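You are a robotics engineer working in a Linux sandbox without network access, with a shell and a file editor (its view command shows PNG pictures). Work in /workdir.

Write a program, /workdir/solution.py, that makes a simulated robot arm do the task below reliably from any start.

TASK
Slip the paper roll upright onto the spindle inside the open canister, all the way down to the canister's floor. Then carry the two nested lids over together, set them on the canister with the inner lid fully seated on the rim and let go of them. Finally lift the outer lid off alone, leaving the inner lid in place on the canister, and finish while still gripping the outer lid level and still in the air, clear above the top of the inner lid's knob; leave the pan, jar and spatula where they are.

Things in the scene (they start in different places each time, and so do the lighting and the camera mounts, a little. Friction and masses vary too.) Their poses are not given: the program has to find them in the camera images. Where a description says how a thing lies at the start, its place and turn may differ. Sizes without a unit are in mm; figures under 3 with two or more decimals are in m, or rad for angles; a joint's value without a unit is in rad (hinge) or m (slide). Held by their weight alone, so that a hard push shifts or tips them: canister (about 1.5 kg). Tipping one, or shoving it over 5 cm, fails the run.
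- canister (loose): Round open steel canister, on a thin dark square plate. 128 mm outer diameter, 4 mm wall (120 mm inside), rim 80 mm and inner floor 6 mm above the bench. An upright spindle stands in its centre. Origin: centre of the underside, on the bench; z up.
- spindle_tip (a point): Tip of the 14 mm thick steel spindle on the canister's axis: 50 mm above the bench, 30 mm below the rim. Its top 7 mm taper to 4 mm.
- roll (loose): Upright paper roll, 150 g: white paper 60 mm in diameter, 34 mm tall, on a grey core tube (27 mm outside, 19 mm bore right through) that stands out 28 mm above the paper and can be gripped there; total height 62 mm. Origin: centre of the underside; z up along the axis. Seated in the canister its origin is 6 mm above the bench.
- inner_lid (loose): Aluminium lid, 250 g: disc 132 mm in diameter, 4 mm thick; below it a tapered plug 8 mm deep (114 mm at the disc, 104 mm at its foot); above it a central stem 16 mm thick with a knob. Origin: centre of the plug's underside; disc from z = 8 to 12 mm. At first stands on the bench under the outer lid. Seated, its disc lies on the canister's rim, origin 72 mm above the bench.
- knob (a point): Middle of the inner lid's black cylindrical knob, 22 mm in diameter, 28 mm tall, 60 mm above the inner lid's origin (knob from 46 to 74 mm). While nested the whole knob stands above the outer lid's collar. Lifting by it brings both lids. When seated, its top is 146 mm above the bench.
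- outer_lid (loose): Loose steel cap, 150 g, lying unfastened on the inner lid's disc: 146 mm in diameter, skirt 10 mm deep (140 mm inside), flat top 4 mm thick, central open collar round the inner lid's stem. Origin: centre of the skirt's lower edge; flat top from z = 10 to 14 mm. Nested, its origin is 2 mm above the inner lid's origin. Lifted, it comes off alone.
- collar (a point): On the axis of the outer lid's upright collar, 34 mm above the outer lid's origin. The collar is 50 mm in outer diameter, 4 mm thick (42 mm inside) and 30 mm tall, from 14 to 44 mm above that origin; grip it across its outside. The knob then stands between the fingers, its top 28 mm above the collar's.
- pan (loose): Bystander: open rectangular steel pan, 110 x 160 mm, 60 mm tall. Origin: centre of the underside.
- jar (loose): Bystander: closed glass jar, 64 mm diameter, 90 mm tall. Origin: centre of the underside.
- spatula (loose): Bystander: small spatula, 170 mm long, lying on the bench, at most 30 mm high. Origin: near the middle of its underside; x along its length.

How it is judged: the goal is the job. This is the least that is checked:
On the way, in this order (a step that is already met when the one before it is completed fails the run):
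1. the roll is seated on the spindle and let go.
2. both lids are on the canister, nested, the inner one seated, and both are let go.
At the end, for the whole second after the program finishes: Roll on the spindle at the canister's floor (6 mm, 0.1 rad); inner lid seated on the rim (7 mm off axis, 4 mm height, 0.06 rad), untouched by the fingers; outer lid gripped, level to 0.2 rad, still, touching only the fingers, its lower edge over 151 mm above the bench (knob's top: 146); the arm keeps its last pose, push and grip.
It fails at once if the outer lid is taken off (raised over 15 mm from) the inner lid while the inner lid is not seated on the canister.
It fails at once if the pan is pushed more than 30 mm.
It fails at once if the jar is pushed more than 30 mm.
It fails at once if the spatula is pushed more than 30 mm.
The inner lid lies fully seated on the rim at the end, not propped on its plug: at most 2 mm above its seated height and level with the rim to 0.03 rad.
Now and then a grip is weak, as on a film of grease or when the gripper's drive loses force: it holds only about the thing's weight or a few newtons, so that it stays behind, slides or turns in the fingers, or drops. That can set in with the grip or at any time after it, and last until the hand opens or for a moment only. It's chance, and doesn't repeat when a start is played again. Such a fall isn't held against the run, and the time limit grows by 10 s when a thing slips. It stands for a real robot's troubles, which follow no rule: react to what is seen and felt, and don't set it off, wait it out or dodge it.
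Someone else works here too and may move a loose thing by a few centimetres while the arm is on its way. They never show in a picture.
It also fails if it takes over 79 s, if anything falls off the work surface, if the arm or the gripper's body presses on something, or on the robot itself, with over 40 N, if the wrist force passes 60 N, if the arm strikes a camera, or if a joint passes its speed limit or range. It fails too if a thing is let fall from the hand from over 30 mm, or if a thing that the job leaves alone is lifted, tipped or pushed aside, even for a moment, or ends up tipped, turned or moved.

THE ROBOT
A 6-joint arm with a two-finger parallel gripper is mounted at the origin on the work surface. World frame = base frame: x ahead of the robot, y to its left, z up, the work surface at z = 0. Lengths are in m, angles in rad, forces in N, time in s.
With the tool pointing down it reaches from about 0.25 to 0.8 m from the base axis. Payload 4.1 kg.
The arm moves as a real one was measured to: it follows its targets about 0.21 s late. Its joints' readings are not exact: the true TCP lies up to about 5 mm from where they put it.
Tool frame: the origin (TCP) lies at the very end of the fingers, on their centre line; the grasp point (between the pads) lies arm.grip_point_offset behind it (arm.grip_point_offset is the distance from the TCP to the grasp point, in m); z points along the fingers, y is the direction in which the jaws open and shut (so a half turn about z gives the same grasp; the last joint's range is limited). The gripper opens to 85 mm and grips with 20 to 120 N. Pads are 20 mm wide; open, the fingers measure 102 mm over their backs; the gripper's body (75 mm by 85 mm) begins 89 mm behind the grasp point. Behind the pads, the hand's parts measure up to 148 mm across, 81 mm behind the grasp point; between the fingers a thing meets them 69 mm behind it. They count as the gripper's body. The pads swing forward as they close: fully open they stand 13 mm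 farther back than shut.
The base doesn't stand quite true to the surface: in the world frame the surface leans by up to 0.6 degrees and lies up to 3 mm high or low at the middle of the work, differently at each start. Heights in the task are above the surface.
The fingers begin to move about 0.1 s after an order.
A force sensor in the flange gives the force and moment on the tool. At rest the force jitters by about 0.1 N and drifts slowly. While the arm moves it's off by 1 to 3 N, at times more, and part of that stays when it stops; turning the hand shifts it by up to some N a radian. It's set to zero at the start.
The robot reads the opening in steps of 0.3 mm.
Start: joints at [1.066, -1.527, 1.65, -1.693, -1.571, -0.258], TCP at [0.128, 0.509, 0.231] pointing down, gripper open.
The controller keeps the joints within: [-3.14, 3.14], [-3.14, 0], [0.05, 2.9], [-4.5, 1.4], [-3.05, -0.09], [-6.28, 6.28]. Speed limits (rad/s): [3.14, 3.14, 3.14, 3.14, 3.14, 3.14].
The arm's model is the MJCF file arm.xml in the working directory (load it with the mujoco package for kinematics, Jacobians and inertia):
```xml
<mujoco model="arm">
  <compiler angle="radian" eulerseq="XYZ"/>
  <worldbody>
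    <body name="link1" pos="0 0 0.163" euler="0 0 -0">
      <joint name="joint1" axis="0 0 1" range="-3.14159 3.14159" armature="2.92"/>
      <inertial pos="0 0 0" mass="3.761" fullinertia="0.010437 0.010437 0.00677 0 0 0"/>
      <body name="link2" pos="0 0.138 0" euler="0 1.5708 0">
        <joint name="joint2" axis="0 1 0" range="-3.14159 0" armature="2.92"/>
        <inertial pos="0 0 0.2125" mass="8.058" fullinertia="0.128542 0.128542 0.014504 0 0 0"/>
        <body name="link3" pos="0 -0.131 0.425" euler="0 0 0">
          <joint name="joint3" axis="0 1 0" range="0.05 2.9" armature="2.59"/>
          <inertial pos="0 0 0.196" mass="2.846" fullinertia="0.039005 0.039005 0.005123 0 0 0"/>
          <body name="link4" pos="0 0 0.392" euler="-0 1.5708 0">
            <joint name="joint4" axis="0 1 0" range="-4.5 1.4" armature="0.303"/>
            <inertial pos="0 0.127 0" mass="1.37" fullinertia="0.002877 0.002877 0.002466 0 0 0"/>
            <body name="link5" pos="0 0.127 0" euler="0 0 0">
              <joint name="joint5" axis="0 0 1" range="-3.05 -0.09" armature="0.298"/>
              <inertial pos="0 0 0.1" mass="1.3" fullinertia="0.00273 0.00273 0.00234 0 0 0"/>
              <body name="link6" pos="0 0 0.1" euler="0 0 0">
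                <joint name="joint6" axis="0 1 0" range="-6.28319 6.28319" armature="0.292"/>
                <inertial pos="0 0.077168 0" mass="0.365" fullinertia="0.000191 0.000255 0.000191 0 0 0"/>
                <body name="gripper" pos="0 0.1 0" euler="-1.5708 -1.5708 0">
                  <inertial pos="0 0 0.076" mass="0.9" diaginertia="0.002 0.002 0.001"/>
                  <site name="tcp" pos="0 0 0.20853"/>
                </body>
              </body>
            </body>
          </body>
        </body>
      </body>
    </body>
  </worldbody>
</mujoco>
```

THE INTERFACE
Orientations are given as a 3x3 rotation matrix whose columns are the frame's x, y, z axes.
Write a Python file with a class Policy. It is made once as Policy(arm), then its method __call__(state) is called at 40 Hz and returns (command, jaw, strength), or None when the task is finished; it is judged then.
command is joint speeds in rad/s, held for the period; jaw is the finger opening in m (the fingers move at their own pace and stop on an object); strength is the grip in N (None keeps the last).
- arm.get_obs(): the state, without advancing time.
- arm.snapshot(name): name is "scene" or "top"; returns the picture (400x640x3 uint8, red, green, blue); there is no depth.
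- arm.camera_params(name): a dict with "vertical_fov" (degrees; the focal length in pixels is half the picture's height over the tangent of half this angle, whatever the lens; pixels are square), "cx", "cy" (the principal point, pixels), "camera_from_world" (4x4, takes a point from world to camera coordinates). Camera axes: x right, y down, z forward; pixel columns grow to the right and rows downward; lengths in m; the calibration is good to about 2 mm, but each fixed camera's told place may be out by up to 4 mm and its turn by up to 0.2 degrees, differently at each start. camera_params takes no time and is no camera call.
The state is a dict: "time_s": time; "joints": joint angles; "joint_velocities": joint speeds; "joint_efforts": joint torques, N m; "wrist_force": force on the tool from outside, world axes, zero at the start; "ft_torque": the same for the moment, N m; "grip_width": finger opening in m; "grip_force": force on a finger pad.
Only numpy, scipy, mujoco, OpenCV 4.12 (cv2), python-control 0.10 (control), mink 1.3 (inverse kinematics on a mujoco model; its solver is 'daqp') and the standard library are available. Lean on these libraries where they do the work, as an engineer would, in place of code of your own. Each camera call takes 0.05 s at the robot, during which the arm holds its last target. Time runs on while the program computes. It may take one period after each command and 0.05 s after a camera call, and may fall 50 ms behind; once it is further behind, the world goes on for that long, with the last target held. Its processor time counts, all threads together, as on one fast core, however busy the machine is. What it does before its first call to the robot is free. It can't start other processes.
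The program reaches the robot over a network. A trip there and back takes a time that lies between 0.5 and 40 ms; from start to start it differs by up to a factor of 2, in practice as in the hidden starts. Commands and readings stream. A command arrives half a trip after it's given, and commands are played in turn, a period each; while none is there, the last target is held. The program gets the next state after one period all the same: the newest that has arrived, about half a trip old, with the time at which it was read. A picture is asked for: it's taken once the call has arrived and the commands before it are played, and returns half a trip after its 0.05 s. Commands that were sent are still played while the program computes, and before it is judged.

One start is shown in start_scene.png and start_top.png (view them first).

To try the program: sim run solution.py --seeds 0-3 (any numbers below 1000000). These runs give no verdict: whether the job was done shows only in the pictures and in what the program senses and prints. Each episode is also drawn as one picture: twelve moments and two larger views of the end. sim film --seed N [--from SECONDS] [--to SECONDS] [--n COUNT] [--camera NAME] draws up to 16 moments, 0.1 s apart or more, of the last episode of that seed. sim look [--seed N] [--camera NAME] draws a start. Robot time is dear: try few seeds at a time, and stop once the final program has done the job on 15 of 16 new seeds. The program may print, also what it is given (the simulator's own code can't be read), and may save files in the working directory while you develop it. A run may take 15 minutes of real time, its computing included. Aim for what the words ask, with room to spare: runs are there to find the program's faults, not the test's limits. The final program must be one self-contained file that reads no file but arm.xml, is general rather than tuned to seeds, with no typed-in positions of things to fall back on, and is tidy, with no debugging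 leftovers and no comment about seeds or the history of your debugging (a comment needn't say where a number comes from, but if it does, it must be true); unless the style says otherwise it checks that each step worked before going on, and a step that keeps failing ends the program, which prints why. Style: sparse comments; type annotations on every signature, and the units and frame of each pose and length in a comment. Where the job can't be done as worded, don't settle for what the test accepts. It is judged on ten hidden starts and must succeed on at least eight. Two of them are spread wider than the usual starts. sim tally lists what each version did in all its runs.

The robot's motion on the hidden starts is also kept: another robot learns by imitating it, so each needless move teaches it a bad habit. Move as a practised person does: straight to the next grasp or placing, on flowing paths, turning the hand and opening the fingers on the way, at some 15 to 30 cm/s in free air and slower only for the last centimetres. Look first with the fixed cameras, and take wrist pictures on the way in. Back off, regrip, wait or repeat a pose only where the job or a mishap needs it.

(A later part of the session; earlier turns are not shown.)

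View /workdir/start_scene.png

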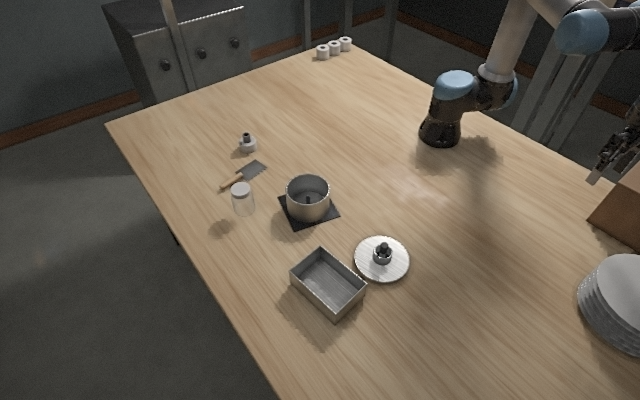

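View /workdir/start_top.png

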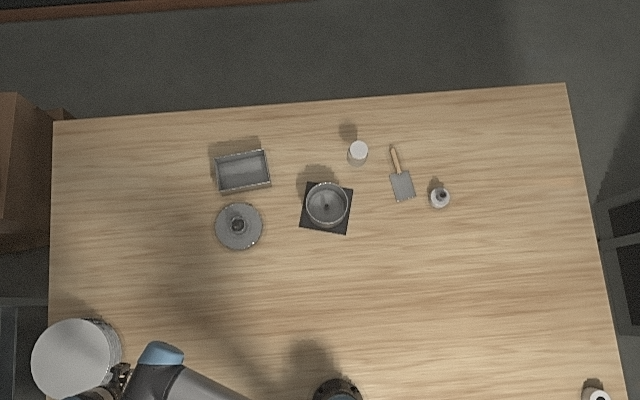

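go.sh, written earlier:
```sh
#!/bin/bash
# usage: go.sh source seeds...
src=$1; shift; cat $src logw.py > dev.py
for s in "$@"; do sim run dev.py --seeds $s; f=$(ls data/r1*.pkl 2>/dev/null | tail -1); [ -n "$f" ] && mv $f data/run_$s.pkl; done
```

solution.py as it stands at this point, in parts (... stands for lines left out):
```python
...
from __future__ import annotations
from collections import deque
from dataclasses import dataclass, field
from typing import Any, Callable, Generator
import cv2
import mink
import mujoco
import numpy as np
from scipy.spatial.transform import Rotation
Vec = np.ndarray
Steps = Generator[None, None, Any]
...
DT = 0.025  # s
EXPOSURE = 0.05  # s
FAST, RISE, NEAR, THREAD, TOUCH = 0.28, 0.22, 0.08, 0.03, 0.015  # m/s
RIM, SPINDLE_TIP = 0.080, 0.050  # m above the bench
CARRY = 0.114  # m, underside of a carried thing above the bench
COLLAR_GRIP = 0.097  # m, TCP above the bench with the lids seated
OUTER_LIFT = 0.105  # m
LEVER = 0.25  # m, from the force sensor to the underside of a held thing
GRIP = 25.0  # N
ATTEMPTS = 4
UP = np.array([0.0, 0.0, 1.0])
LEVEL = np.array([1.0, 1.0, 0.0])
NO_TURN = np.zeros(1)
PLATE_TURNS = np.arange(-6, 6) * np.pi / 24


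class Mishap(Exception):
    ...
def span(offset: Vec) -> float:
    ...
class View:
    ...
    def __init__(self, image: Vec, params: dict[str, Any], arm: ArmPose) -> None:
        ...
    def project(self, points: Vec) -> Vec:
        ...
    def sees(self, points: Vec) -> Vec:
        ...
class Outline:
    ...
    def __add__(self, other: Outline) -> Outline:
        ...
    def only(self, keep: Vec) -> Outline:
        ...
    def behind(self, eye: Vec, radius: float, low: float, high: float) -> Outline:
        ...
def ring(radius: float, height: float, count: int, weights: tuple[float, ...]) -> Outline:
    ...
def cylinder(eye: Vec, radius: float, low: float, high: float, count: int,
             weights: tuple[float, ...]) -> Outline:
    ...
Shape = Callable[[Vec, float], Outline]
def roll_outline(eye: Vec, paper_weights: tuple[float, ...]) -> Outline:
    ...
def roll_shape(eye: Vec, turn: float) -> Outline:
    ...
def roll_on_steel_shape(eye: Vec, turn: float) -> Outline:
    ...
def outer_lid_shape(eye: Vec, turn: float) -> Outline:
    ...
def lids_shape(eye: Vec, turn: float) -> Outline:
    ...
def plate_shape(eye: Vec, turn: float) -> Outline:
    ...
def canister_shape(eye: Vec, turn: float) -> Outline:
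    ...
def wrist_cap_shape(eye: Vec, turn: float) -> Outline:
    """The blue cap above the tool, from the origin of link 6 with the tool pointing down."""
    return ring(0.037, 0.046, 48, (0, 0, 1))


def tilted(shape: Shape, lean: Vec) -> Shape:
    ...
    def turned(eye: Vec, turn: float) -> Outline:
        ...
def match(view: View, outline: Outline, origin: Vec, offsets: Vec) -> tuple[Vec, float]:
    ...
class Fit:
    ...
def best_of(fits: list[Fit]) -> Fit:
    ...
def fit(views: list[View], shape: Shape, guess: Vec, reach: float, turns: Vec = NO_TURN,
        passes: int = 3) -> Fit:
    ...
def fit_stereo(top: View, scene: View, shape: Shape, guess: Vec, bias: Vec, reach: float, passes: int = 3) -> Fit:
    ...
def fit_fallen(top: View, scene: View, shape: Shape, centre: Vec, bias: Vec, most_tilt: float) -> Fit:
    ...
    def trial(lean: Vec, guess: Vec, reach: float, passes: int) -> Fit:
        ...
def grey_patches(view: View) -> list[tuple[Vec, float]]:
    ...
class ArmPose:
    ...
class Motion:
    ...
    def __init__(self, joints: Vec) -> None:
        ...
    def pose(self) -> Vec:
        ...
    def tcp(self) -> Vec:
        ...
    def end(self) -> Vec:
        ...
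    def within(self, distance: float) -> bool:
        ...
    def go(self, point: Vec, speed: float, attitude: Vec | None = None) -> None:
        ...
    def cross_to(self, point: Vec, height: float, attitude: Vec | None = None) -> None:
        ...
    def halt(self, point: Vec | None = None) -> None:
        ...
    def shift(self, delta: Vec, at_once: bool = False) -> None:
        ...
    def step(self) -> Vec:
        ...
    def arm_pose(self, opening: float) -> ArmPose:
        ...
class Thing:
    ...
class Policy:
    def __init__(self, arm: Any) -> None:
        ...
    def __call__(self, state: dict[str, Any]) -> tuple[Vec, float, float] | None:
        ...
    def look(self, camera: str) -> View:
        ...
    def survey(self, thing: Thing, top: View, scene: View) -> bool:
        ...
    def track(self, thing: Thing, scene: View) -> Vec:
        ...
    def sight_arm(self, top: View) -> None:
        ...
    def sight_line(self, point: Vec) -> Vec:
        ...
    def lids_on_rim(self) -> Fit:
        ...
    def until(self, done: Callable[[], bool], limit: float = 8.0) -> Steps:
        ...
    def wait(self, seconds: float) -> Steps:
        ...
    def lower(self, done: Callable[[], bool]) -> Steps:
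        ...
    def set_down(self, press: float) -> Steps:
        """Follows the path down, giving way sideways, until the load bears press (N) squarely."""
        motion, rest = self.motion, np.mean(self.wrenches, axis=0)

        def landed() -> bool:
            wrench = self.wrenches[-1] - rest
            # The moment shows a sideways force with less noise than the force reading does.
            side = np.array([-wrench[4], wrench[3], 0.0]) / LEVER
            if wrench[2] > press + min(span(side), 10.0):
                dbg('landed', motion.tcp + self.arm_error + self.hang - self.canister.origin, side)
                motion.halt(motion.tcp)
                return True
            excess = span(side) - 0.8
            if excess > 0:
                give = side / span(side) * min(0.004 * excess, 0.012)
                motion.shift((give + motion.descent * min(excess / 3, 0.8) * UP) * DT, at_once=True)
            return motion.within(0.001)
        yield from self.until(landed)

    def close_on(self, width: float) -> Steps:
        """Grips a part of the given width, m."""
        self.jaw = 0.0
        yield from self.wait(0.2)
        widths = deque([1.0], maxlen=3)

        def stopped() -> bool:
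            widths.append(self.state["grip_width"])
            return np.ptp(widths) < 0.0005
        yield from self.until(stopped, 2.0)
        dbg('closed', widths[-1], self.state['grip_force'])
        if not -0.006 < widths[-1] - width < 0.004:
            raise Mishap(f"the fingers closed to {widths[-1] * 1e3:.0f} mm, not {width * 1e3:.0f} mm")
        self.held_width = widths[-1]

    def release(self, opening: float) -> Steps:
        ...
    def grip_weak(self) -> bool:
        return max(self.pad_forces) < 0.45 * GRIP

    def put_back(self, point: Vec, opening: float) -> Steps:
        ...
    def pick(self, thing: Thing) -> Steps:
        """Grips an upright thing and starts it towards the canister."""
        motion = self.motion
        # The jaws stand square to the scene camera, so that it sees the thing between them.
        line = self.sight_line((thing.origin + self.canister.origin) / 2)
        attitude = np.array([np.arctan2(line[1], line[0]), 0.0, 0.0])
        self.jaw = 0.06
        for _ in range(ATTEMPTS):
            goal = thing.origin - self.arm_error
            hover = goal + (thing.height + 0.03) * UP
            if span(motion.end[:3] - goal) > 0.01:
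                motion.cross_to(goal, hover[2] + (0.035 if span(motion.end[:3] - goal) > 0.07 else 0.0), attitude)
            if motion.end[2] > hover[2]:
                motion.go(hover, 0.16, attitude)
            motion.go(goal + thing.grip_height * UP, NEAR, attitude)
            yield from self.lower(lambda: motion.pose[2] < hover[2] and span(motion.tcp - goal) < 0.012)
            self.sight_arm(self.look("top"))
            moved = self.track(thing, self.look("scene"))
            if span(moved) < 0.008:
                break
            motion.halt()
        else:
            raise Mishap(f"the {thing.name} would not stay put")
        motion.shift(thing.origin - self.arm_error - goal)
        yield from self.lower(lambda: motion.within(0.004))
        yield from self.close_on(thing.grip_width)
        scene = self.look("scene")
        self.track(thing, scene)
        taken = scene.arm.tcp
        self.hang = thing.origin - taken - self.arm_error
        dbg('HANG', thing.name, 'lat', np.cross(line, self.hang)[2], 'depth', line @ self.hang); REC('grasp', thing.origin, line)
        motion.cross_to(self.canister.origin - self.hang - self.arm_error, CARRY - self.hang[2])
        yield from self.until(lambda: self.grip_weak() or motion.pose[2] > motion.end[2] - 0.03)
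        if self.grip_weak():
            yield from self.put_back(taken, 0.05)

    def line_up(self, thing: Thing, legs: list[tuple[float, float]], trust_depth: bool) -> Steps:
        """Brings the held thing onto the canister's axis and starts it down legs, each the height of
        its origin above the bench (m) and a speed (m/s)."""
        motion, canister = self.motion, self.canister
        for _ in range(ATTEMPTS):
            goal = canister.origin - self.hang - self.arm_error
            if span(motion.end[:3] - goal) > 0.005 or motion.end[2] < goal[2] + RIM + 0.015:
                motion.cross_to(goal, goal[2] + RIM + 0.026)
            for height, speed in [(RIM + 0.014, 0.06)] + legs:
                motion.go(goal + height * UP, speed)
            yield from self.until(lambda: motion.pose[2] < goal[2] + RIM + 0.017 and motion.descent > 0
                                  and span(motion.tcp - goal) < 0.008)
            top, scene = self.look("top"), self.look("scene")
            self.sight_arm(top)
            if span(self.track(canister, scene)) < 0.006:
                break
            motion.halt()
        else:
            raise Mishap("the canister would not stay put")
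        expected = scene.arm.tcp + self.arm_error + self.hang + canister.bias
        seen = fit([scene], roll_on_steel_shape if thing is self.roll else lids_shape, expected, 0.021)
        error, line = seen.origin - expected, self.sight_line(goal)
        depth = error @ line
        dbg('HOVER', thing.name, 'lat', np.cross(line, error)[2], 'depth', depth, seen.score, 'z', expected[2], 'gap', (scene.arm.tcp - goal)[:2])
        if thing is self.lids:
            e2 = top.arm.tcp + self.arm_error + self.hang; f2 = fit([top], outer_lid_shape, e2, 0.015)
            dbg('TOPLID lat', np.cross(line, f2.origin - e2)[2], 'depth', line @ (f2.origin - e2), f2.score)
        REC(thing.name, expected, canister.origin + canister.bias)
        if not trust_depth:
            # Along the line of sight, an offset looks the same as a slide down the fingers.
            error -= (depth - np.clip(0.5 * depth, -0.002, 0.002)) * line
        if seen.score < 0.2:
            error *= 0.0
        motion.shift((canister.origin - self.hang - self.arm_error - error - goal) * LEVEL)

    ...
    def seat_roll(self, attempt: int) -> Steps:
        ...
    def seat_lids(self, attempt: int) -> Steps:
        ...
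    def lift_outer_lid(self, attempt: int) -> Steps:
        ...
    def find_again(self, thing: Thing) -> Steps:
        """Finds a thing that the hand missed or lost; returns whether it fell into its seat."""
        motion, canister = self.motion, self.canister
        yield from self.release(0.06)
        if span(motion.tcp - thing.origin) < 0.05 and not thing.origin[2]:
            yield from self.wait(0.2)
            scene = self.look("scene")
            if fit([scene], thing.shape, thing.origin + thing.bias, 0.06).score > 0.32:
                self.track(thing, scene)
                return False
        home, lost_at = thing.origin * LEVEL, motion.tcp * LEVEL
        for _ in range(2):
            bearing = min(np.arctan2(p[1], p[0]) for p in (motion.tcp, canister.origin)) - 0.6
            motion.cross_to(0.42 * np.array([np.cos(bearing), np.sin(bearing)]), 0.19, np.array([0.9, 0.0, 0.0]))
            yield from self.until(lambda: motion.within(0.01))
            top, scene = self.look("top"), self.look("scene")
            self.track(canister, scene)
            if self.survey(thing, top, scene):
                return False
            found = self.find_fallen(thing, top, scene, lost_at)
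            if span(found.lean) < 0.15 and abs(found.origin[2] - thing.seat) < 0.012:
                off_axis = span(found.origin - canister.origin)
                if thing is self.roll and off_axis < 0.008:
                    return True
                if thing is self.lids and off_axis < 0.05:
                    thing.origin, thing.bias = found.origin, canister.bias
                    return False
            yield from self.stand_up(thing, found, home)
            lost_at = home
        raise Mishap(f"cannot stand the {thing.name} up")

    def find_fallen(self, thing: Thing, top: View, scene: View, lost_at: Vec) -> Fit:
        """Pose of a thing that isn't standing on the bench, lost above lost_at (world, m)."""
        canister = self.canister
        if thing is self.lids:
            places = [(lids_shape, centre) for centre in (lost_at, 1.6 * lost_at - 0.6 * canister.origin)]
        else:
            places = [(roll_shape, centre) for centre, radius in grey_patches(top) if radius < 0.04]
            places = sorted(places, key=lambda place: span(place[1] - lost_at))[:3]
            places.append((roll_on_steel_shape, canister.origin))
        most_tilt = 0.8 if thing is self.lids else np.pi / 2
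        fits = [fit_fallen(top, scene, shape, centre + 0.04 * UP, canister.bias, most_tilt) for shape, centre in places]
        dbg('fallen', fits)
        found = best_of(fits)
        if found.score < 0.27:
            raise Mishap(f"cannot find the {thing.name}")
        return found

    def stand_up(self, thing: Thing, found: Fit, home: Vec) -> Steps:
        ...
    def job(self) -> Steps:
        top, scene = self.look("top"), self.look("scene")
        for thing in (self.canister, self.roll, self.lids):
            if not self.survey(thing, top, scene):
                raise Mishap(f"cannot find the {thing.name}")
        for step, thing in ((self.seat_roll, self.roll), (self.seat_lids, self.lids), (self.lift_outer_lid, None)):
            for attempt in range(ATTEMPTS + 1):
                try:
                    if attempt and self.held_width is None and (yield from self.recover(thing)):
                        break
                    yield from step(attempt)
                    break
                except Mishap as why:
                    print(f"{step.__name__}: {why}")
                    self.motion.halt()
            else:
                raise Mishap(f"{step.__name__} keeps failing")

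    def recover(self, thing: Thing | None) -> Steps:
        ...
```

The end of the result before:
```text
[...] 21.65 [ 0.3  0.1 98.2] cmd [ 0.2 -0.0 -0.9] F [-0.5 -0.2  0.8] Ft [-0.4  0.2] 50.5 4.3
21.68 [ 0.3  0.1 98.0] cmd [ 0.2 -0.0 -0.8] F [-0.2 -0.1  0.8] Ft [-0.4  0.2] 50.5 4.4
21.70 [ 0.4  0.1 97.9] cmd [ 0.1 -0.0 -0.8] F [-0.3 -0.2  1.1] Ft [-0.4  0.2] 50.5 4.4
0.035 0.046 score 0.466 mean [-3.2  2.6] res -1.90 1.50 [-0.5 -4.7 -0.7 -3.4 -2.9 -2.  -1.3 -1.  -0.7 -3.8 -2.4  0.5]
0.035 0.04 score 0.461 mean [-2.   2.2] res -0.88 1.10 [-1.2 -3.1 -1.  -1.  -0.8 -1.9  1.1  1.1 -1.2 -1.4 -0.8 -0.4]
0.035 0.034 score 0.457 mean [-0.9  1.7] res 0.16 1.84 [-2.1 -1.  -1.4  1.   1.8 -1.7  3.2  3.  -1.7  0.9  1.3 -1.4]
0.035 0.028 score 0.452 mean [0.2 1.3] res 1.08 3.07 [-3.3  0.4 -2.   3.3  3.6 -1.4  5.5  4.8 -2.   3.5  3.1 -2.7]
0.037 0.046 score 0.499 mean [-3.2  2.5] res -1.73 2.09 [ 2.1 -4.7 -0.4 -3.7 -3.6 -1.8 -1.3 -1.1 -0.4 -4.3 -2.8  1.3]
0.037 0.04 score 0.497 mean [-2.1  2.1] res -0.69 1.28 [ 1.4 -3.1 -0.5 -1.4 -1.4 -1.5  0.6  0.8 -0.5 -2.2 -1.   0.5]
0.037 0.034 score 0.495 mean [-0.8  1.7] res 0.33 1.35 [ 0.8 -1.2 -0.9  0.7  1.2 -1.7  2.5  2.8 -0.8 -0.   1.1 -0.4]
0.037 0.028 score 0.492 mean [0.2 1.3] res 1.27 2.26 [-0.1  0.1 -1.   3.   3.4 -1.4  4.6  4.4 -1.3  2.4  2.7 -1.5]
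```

```bash
cd /workdir; cat > ed.py <<'E'
def edit(pairs,f='solution.py'):
    s=open(f).read()
    for a,b in pairs:
        assert s.count(a)==1,(s.count(a),a)
        s=s.replace(a,b)
    open(f,'w').write(s)
E
python - <<'E'
from ed import edit
edit([
("ring(0.037, 0.046, 48","ring(0.037, 0.037, 48"),
("0.45 * GRIP","0.6 * GRIP"),
("""        motion, rest = self.motion, np.mean(self.wrenches, axis=0)

        def landed() -> bool:
            wrench = self.wrenches[-1] - rest
            # The moment shows a sideways force with less noise than the force reading does.
            side = np.array([-wrench[4], wrench[3], 0.0]) / LEVER
            if wrench[2] > press + min(span(side), 10.0):
""","""        motion, rest = self.motion, np.mean(self.wrenches, axis=0)

        def sideways(wrench: Vec) -> Vec:
            # The moment shows this force with less noise than the force reading does.
            return np.cross(UP, wrench[3:] - rest[3:]) / LEVER

        def landed() -> bool:
            side = sideways(self.wrenches[-1])
            # A taper pushes up about as hard as it has been pushing sideways.
            if self.wrenches[-1][2] - rest[2] > press + min(span(sideways(self.wrenches[-2])), 10.0):
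"""),
("            return motion.within(0.001)\n        yield from self.until(landed)","            return motion.within(0.002)\n        yield from self.until(landed)"),
("""        for _ in range(ATTEMPTS):
            goal = thing.origin - self.arm_error
""","""        for looks in range(LOOKS):
            goal = thing.origin - self.arm_error
"""),
("""            if motion.end[2] > hover[2]:
                motion.go(hover, 0.16, attitude)
            motion.go(goal + thing.grip_height * UP, NEAR, attitude)
""","""            if looks or motion.end[2] > hover[2]:
                motion.go(hover, 0.16, attitude)
            motion.go(goal + thing.grip_height * UP, NEAR, attitude)
            yield from self.wait(0.2 if looks else 0.0)
"""),
("""            moved = self.track(thing, self.look("scene"))
            if span(moved) < 0.008:
""","""            if span(self.track(thing, self.look("scene"))) < STILL:
"""),
("""        for _ in range(ATTEMPTS):
            goal = canister.origin - self.hang - self.arm_error
            if span(motion.end[:3] - goal) > 0.005 or""","""        for looks in range(LOOKS):
            goal = canister.origin - self.hang - self.arm_error
            if looks or span(motion.end[:3] - goal) > 0.005 or"""),
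("""            yield from self.until(lambda: motion.pose[2] < goal[2] + RIM + 0.017""","""            yield from self.wait(0.2)
            yield from self.until(lambda: motion.pose[2] < goal[2] + RIM + 0.017"""),
("scene)) < 0.006:","scene)) < STILL:"),
("""        if thing is self.lids:
            e2 = top.arm.tcp + self.arm_error + self.hang; f2 = fit([top], outer_lid_shape, e2, 0.015)
            dbg('TOPLID lat', np.cross(line, f2.origin - e2)[2], 'depth', line @ (f2.origin - e2), f2.score)
""",""),
("np.clip(0.5 * depth, -0.002, 0.002)","np.clip(0.3 * depth, -0.0015, 0.0015)"),
("ATTEMPTS = 4\n","STILL = 0.0025  # m: a thing that has moved further between two looks may still be moving\nATTEMPTS, LOOKS = 5, 6\n"),
("range(ATTEMPTS + 1)","range(ATTEMPTS)"),
])
E
cat > brief.sh <<'E'
#!/bin/bash
./go.sh solution.py "$@" > last.txt; cat last.txt >> all.txt
grep -v -E "survey| cap |closed|drawn|^1 run|printed|track canister \[ *-?0\.(000[0-9])? +-?0\.(000[0-9])? " last.txt | sed 's/(forces smoothed.*limit)//'
E
chmod +x brief.sh; ./brief.sh 9 10 11 12 13 14 15 16
```

```text
seed 9: ran (24.47 s, 0.17 s of it while the program computed)
  peaks : {'wrist_N': 10.51, 'joint_speed': 0.34}; upsets: ['roll was moved 22 mm at 3.5 s']
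    4.07 track roll [-0.0193 -0.0093  0.    ] 0.4592
    4.72 track roll [-0.0003 -0.001   0.    ] 0.4635
    5.84 track roll [-0.0003 -0.0007  0.    ] 0.4275
    5.84 HANG roll lat -0.0 depth -0.0007
    8.88 HOVER roll lat 0.0004 depth -0.0021 0.5517 z 0.101 gap [-0.0026 -0.0031]
    12.07 landed [0.0005 0.0004 0.002 ] [-0.7688  0.4123  0.    ]
    14.75 track lids [0.0003 0.     0.    ] 0.4889
    16.05 track lids [-0.0003  0.0007  0.    ] 0.4748
    16.05 HANG lids lat 0.0008 depth 0.0001
    18.68 HOVER lids lat 0.0001 depth -0.0019 0.3965 z 0.1026 gap [-0.0031  0.0038]
    20.07 landed [0.0017 0.0022 0.0756] [-0.9815  0.5988  0.    ]
    20.12 on rim [ 0.    -0.001  0.   ] 0.3859
    20.38 on rim [-0.0003 -0.0013  0.    ] 0.4026
    23.18 lifted [0.0017 0.001  0.    ] 0.3735 0.0017
seed 10: ran (20.98 s, 0.17 s of it while the program computed)
  peaks : {'wrist_N': 16.25, 'joint_speed': 0.22}
    2.25 track roll [0. 0. 0.] 0.381
    3.50 track roll [-0.0017  0.0033  0.    ] 0.3157
    3.50 HANG roll lat 0.0038 depth 0.0006
    5.83 HOVER roll lat -0.0023 depth -0.0071 0.3915 z 0.1025 gap [-0.0031  0.004 ]
    8.90 landed [-0.0007  0.0026  0.0044] [-0.8522  1.4207  0.    ]
    11.43 track lids [0.0003 0.0003 0.    ] 0.4301
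    12.73 track lids [-0.0007  0.0003  0.    ] 0.4323
    12.73 HANG lids lat 0.0009 depth -0.0001
    15.23 HOVER lids lat 0.0008 depth 0.0032 0.4115 z 0.1024 gap [-0.0005 -0.0044]
    16.61 landed [-0.0001 -0.0012  0.0732] [-1.744  -0.3086  0.    ]
    16.66 on rim [0.001  0.0007 0.    ] 0.4135
    16.91 on rim [0.002 0.    0.   ] 0.414
    19.68 lifted [-0.0003  0.0017  0.    ] 0.3982 0.0011
seed 11: ran (22.61 s, 0.15 s of it while the program computed)
  peaks : {'wrist_N': 19.96, 'joint_speed': 0.33}
    4.05 track roll [-0.0003  0.0003  0.    ] 0.4443
    5.30 track roll [ 0.0003 -0.001   0.    ] 0.4104
    5.30 HANG roll lat -0.0008 depth -0.0006
    8.08 HOVER roll lat 0.0002 depth 0.0007 0.4857 z 0.1017 gap [-0.0009 -0.0044]
    11.11 landed [-0.0001 -0.0003  0.0049] [-5.2253  1.0024  0.    ]
    13.43 track lids [-0.0003 -0.0003  0.    ] 0.5203
    14.73 track lids [-0.0013  0.0007  0.    ] 0.5003
    14.73 HANG lids lat 0.0013 depth -0.0009
    17.03 HOVER lids lat -0.0017 depth 0.0064 0.4019 z 0.1022 gap [-0.001   0.0042]
    18.18 landed [-0.0024  0.0001  0.0765] [-2.4746  0.9626  0.    ]
    18.23 on rim [ 0.0017 -0.0003  0.    ] 0.4049
    18.48 on rim [0.0017 0.     0.    ] 0.412
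    21.31 lifted [0.0013 0.0013 0.    ] 0.385 0.0019
seed 12: ran (22.48 s, 0.14 s of it while the program computed)
  peaks : {'wrist_N': 23.08, 'joint_speed': 0.23}
    2.82 track roll [0. 0. 0.] 0.4267
    4.07 track roll [-0.0003 -0.001   0.    ] 0.3904
    4.07 HANG roll lat -0.0005 depth -0.001
    5.92 HOVER roll lat -0.0006 depth 0.0022 0.4905 z 0.1022 gap [0.0035 0.003 ]
    8.88 landed [-0.001   0.      0.0061] [-4.4814  1.0783  0.    ]
    11.80 track lids [0.0013 0.0033 0.    ] 0.371
    12.10 track lids [0. 0. 0.] 0.3704
    13.55 track lids [-0.003  -0.0053  0.    ] 0.3544
    13.55 HANG lids lat -0.0008 depth -0.006
    16.43 HOVER lids lat -0.0016 depth 0.0017 0.4179 z 0.103 gap [-0.0004 -0.0051]
    18.12 landed [-0.0023 -0.0001  0.0701] [-5.4731 -1.3185  0.    ]
    18.18 on rim [0.001 0.001 0.   ] 0.3941
    18.43 on rim [0.0003 0.0003 0.    ] 0.4172
    21.18 lifted [0.0043 0.     0.    ] 0.3964 0.0032
seed 13: ran (21.2 s, 0.16 s of it while the program computed)
  peaks : {'wrist_N': 14.54, 'joint_speed': 0.21}; upsets: ['roll was moved 32 mm at 1.8 s']
    2.71 track roll [-0.016 -0.028  0.   ] 0.4216
    3.47 track roll [-0.0007  0.0007  0.    ] 0.4343
    4.54 track roll [ 0.0023 -0.002   0.    ] 0.3854
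    4.54 HANG roll lat -0.0031 depth -0.0001
    6.59 HOVER roll lat 0.0017 depth 0.0009 0.482 z 0.1024 gap [-0.0018  0.0046]
    9.64 landed [ 0.0013 -0.0012  0.0047] [-4.4831  0.1661  0.    ]
    11.87 track lids [0. 0. 0.] 0.4098
    13.17 track lids [ 0.0013 -0.0003  0.    ] 0.3911
    13.17 HANG lids lat -0.0012 depth 0.0004
    15.34 HOVER lids lat -0.0003 depth -0.0018 0.3982 z 0.1025 gap [-0.002  -0.0042]
    16.82 landed [-0.0001  0.0006  0.0717] [-2.7459 -0.3417  0.    ]
    16.87 on rim [-0.001  -0.0017  0.    ] 0.3989
    17.12 on rim [ 0.    -0.001  0.   ] 0.4113
    19.90 lifted [0.0023 0.     0.    ] 0.3495 0.0012
seed 14: ran (22.37 s, 0.14 s of it while the program computed)
  peaks : {'wrist_N': 19.44, 'joint_speed': 0.29}
    3.74 track roll [-0.0003 -0.0007  0.    ] 0.3315
    4.99 track roll [0.0013 0.     0.    ] 0.3033
    4.99 HANG roll lat -0.0009 depth 0.0008
    6.69 HOVER roll lat 0.0 depth 0.0 0.475 z 0.1026 gap [-0.0022 -0.0045]
    9.67 landed [-0.0001  0.      0.0058] [-3.2799  2.0603  0.    ]
    12.53 track lids [ 0.0013 -0.0003  0.    ] 0.4121
    13.82 track lids [ 0.0007 -0.0003  0.    ] 0.4081
    13.82 HANG lids lat -0.0007 depth 0.0001
    16.62 HOVER lids lat -0.0005 depth -0.0013 0.3772 z 0.1028 gap [0.0003 0.005 ]
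    18.00 landed [-0.0001  0.0012  0.0737] [-3.5856  6.7855  0.    ]
    18.05 on rim [-0.001  -0.0007  0.    ] 0.3623
    18.30 on rim [-0.0017  0.0007  0.    ] 0.3613
    21.07 lifted [0.0017 0.0003 0.    ] 0.3818 0.0012
seed 15: ran (22.72 s, 0.17 s of it while the program computed)
  peaks : {'wrist_N': 19.26, 'joint_speed': 0.35}
    4.22 track roll [0.0007 0.001  0.    ] 0.4139
    5.49 track roll [-0.0027 -0.0023  0.    ] 0.4055
    5.49 HANG roll lat 0.0009 depth -0.0034
    8.59 HOVER roll lat -0.0004 depth 0.0061 0.4895 z 0.1027 gap [-0.0014 -0.005 ]
    11.29 landed [-0.0014 -0.0008  0.01  ] [ 0.1666 -0.3874  0.    ]
    13.43 track lids [ 0.     -0.0003  0.    ] 0.4624
    14.72 track lids [ 0.     -0.0003  0.    ] 0.4493
    14.72 HANG lids lat -0.0003 depth -0.0003
    16.85 HOVER lids lat -0.0009 depth 0.0005 0.4181 z 0.1021 gap [-0.0035  0.0027]
    18.38 landed [-0.001   0.0005  0.0708] [-4.1951 -0.0411  0.    ]
    18.43 on rim [0.0017 0.001  0.    ] 0.422
    18.68 on rim [0.002  0.0007 0.    ] 0.4228
    21.43 lifted [0.002  0.0007 0.    ] 0.3952 0.0019
seed 16: ran (25.4 s, 0.14 s of it while the program computed)
  peaks : {'wrist_N': 18.79, 'joint_speed': 0.26}; upsets: ['roll was moved 20 mm at 1.4 s']
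    2.32 track roll [ 0.0203 -0.004   0.    ] 0.4183
    2.97 track roll [-0.0003  0.0003  0.    ] 0.4299
    4.09 track roll [ 0.0017 -0.0007  0.    ] 0.3985
    4.09 HANG roll lat -0.0016 depth 0.0005
    7.22 HOVER roll lat -0.0017 depth 0.0047 0.4961 z 0.101 gap [0.0001 0.0039]
    10.00 landed [-0.0023 -0.0002  0.0085] [-3.3099  1.3157  0.    ]
    11.88 track lids [-0.001   0.0003  0.    ] 0.3541
    13.18 track lids [ 0.0003 -0.0007  0.    ] 0.3515
    13.18 HANG lids lat -0.0005 depth -0.0004
    seat_lids: the load slipped out of the fingers
    14.20 track lids [ 0.0007 -0.0003  0.    ] 0.3525
    14.70 track lids [0. 0. 0.] 0.3521
    16.02 track lids [ 0.0007 -0.0007  0.    ] 0.3483
    16.02 HANG lids lat -0.0008 depth -0.0002
    17.88 HOVER lids lat -0.0007 depth 0.0008 0.4019 z 0.1028 gap [-0.0004 -0.0046]
    19.38 landed [-0.0009  0.0003  0.0713] [-1.8766  0.5153  0.    ]
    19.43 on rim [0.0007 0.0007 0.    ] 0.4259
    19.68 on rim [0.0017 0.0007 0.    ] 0.4161
    lift_outer_lid: the grip was too weak
    22.23 on rim [ 0.0037 -0.0003  0.    ] 0.4155
    24.10 lifted [0.0037 0.0007 0.    ] 0.3716 0.0026
```

```bash
cd /workdir; cat > show.py <<'E'
import pickle,sys,numpy as np,cv2,solution as S
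S.dbg=lambda*a:None
np.set_printoptions(precision=1,suppress=True)
def V(p):
    m=S.Motion(p['obs']['joints']-0.05*p['obs']['joint_velocities']);return S.View(p['im'],p['par'],m.arm_pose(p['obs']['grip_width']))
if __name__=='__main__':
  rows=[]
  for a in sys.argv[1:]:
    sd,nm=a.split(':');pics,L=pickle.load(open(f'data/run_{sd}.pkl','rb'))
    g=[i for i,p in enumerate(pics) if p.get('rec',[0])[0]=='grasp'][nm=='lids'];o=pics[g]['rec'][1];row=[]
    for i in (0,1,g-1,g):
        p=pics[i];v=V(p);sh=getattr(S,nm+'_shape');f=S.fit([v],sh,o,.045);print(sd,i,(f.origin-o)*1e3,round(f.score,2))
        c=v.project(f.origin+[0,0,.02]).astype(int);h=19 if nm=='roll' else 38;k=228//(2*h)
        im=cv2.convertScaleAbs(cv2.resize(p['im'][c[1]-h:c[1]+h,c[0]-h:c[0]+h,::-1],None,fx=k,fy=k,interpolation=cv2.INTER_CUBIC),alpha=1.3);raw=im.copy()
        P=sh(v.eye-f.origin,0).points+f.origin
        for q in v.project(P[v.sees(P)]): cv2.circle(im,tuple(((q-c+h+.5)*k-.5).round().astype(int)),1,(0,0,255),-1)
        row+=[raw,im]
    rows.append(np.hstack(row))
  cv2.imwrite('pics/z.png',np.vstack(rows))
E
python show.py 12:lids 16:lids 15:roll 10:roll 13:roll 14:roll
```

View /workdir/pics/z.png

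```text
12 0 [1.7 2.  0. ] 0.44
12 1 [ 4.  -3.3  0. ] 0.41
12 10 [5.3 0.  0. ] 0.37
12 11 [ 2.3 -5.3  0. ] 0.35
16 0 [0.7 0.3 0. ] 0.37
16 1 [8.3 9.3 0. ] 0.36
16 10 [7.  9.7 0. ] 0.35
16 11 [7.3 9.  0. ] 0.35
15 0 [2.  1.3 0. ] 0.44
15 1 [ 9.3 17.7  0. ] 0.42
15 3 [10.  18.3  0. ] 0.41
15 4 [ 7.3 16.3  0. ] 0.41
10 0 [ 1.7 -3.3  0. ] 0.34
10 1 [ 4. -7.  0.] 0.38
10 3 [ 4. -7.  0.] 0.38
10 4 [ 2.3 -3.7  0. ] 0.32
13 0 [14.  29.3  0. ] 0.38
13 1 [ 5.3 24.7  0. ] 0.37
13 5 [-11.3  -2.7   0. ] 0.43
13 6 [-9.  -4.7  0. ] 0.39
14 0 [-1.   0.7  0. ] 0.49
14 1 [0.3 5.3 0. ] 0.35
14 3 [0.  4.7 0. ] 0.33
14 4 [1.7 4.7 0. ] 0.3
```

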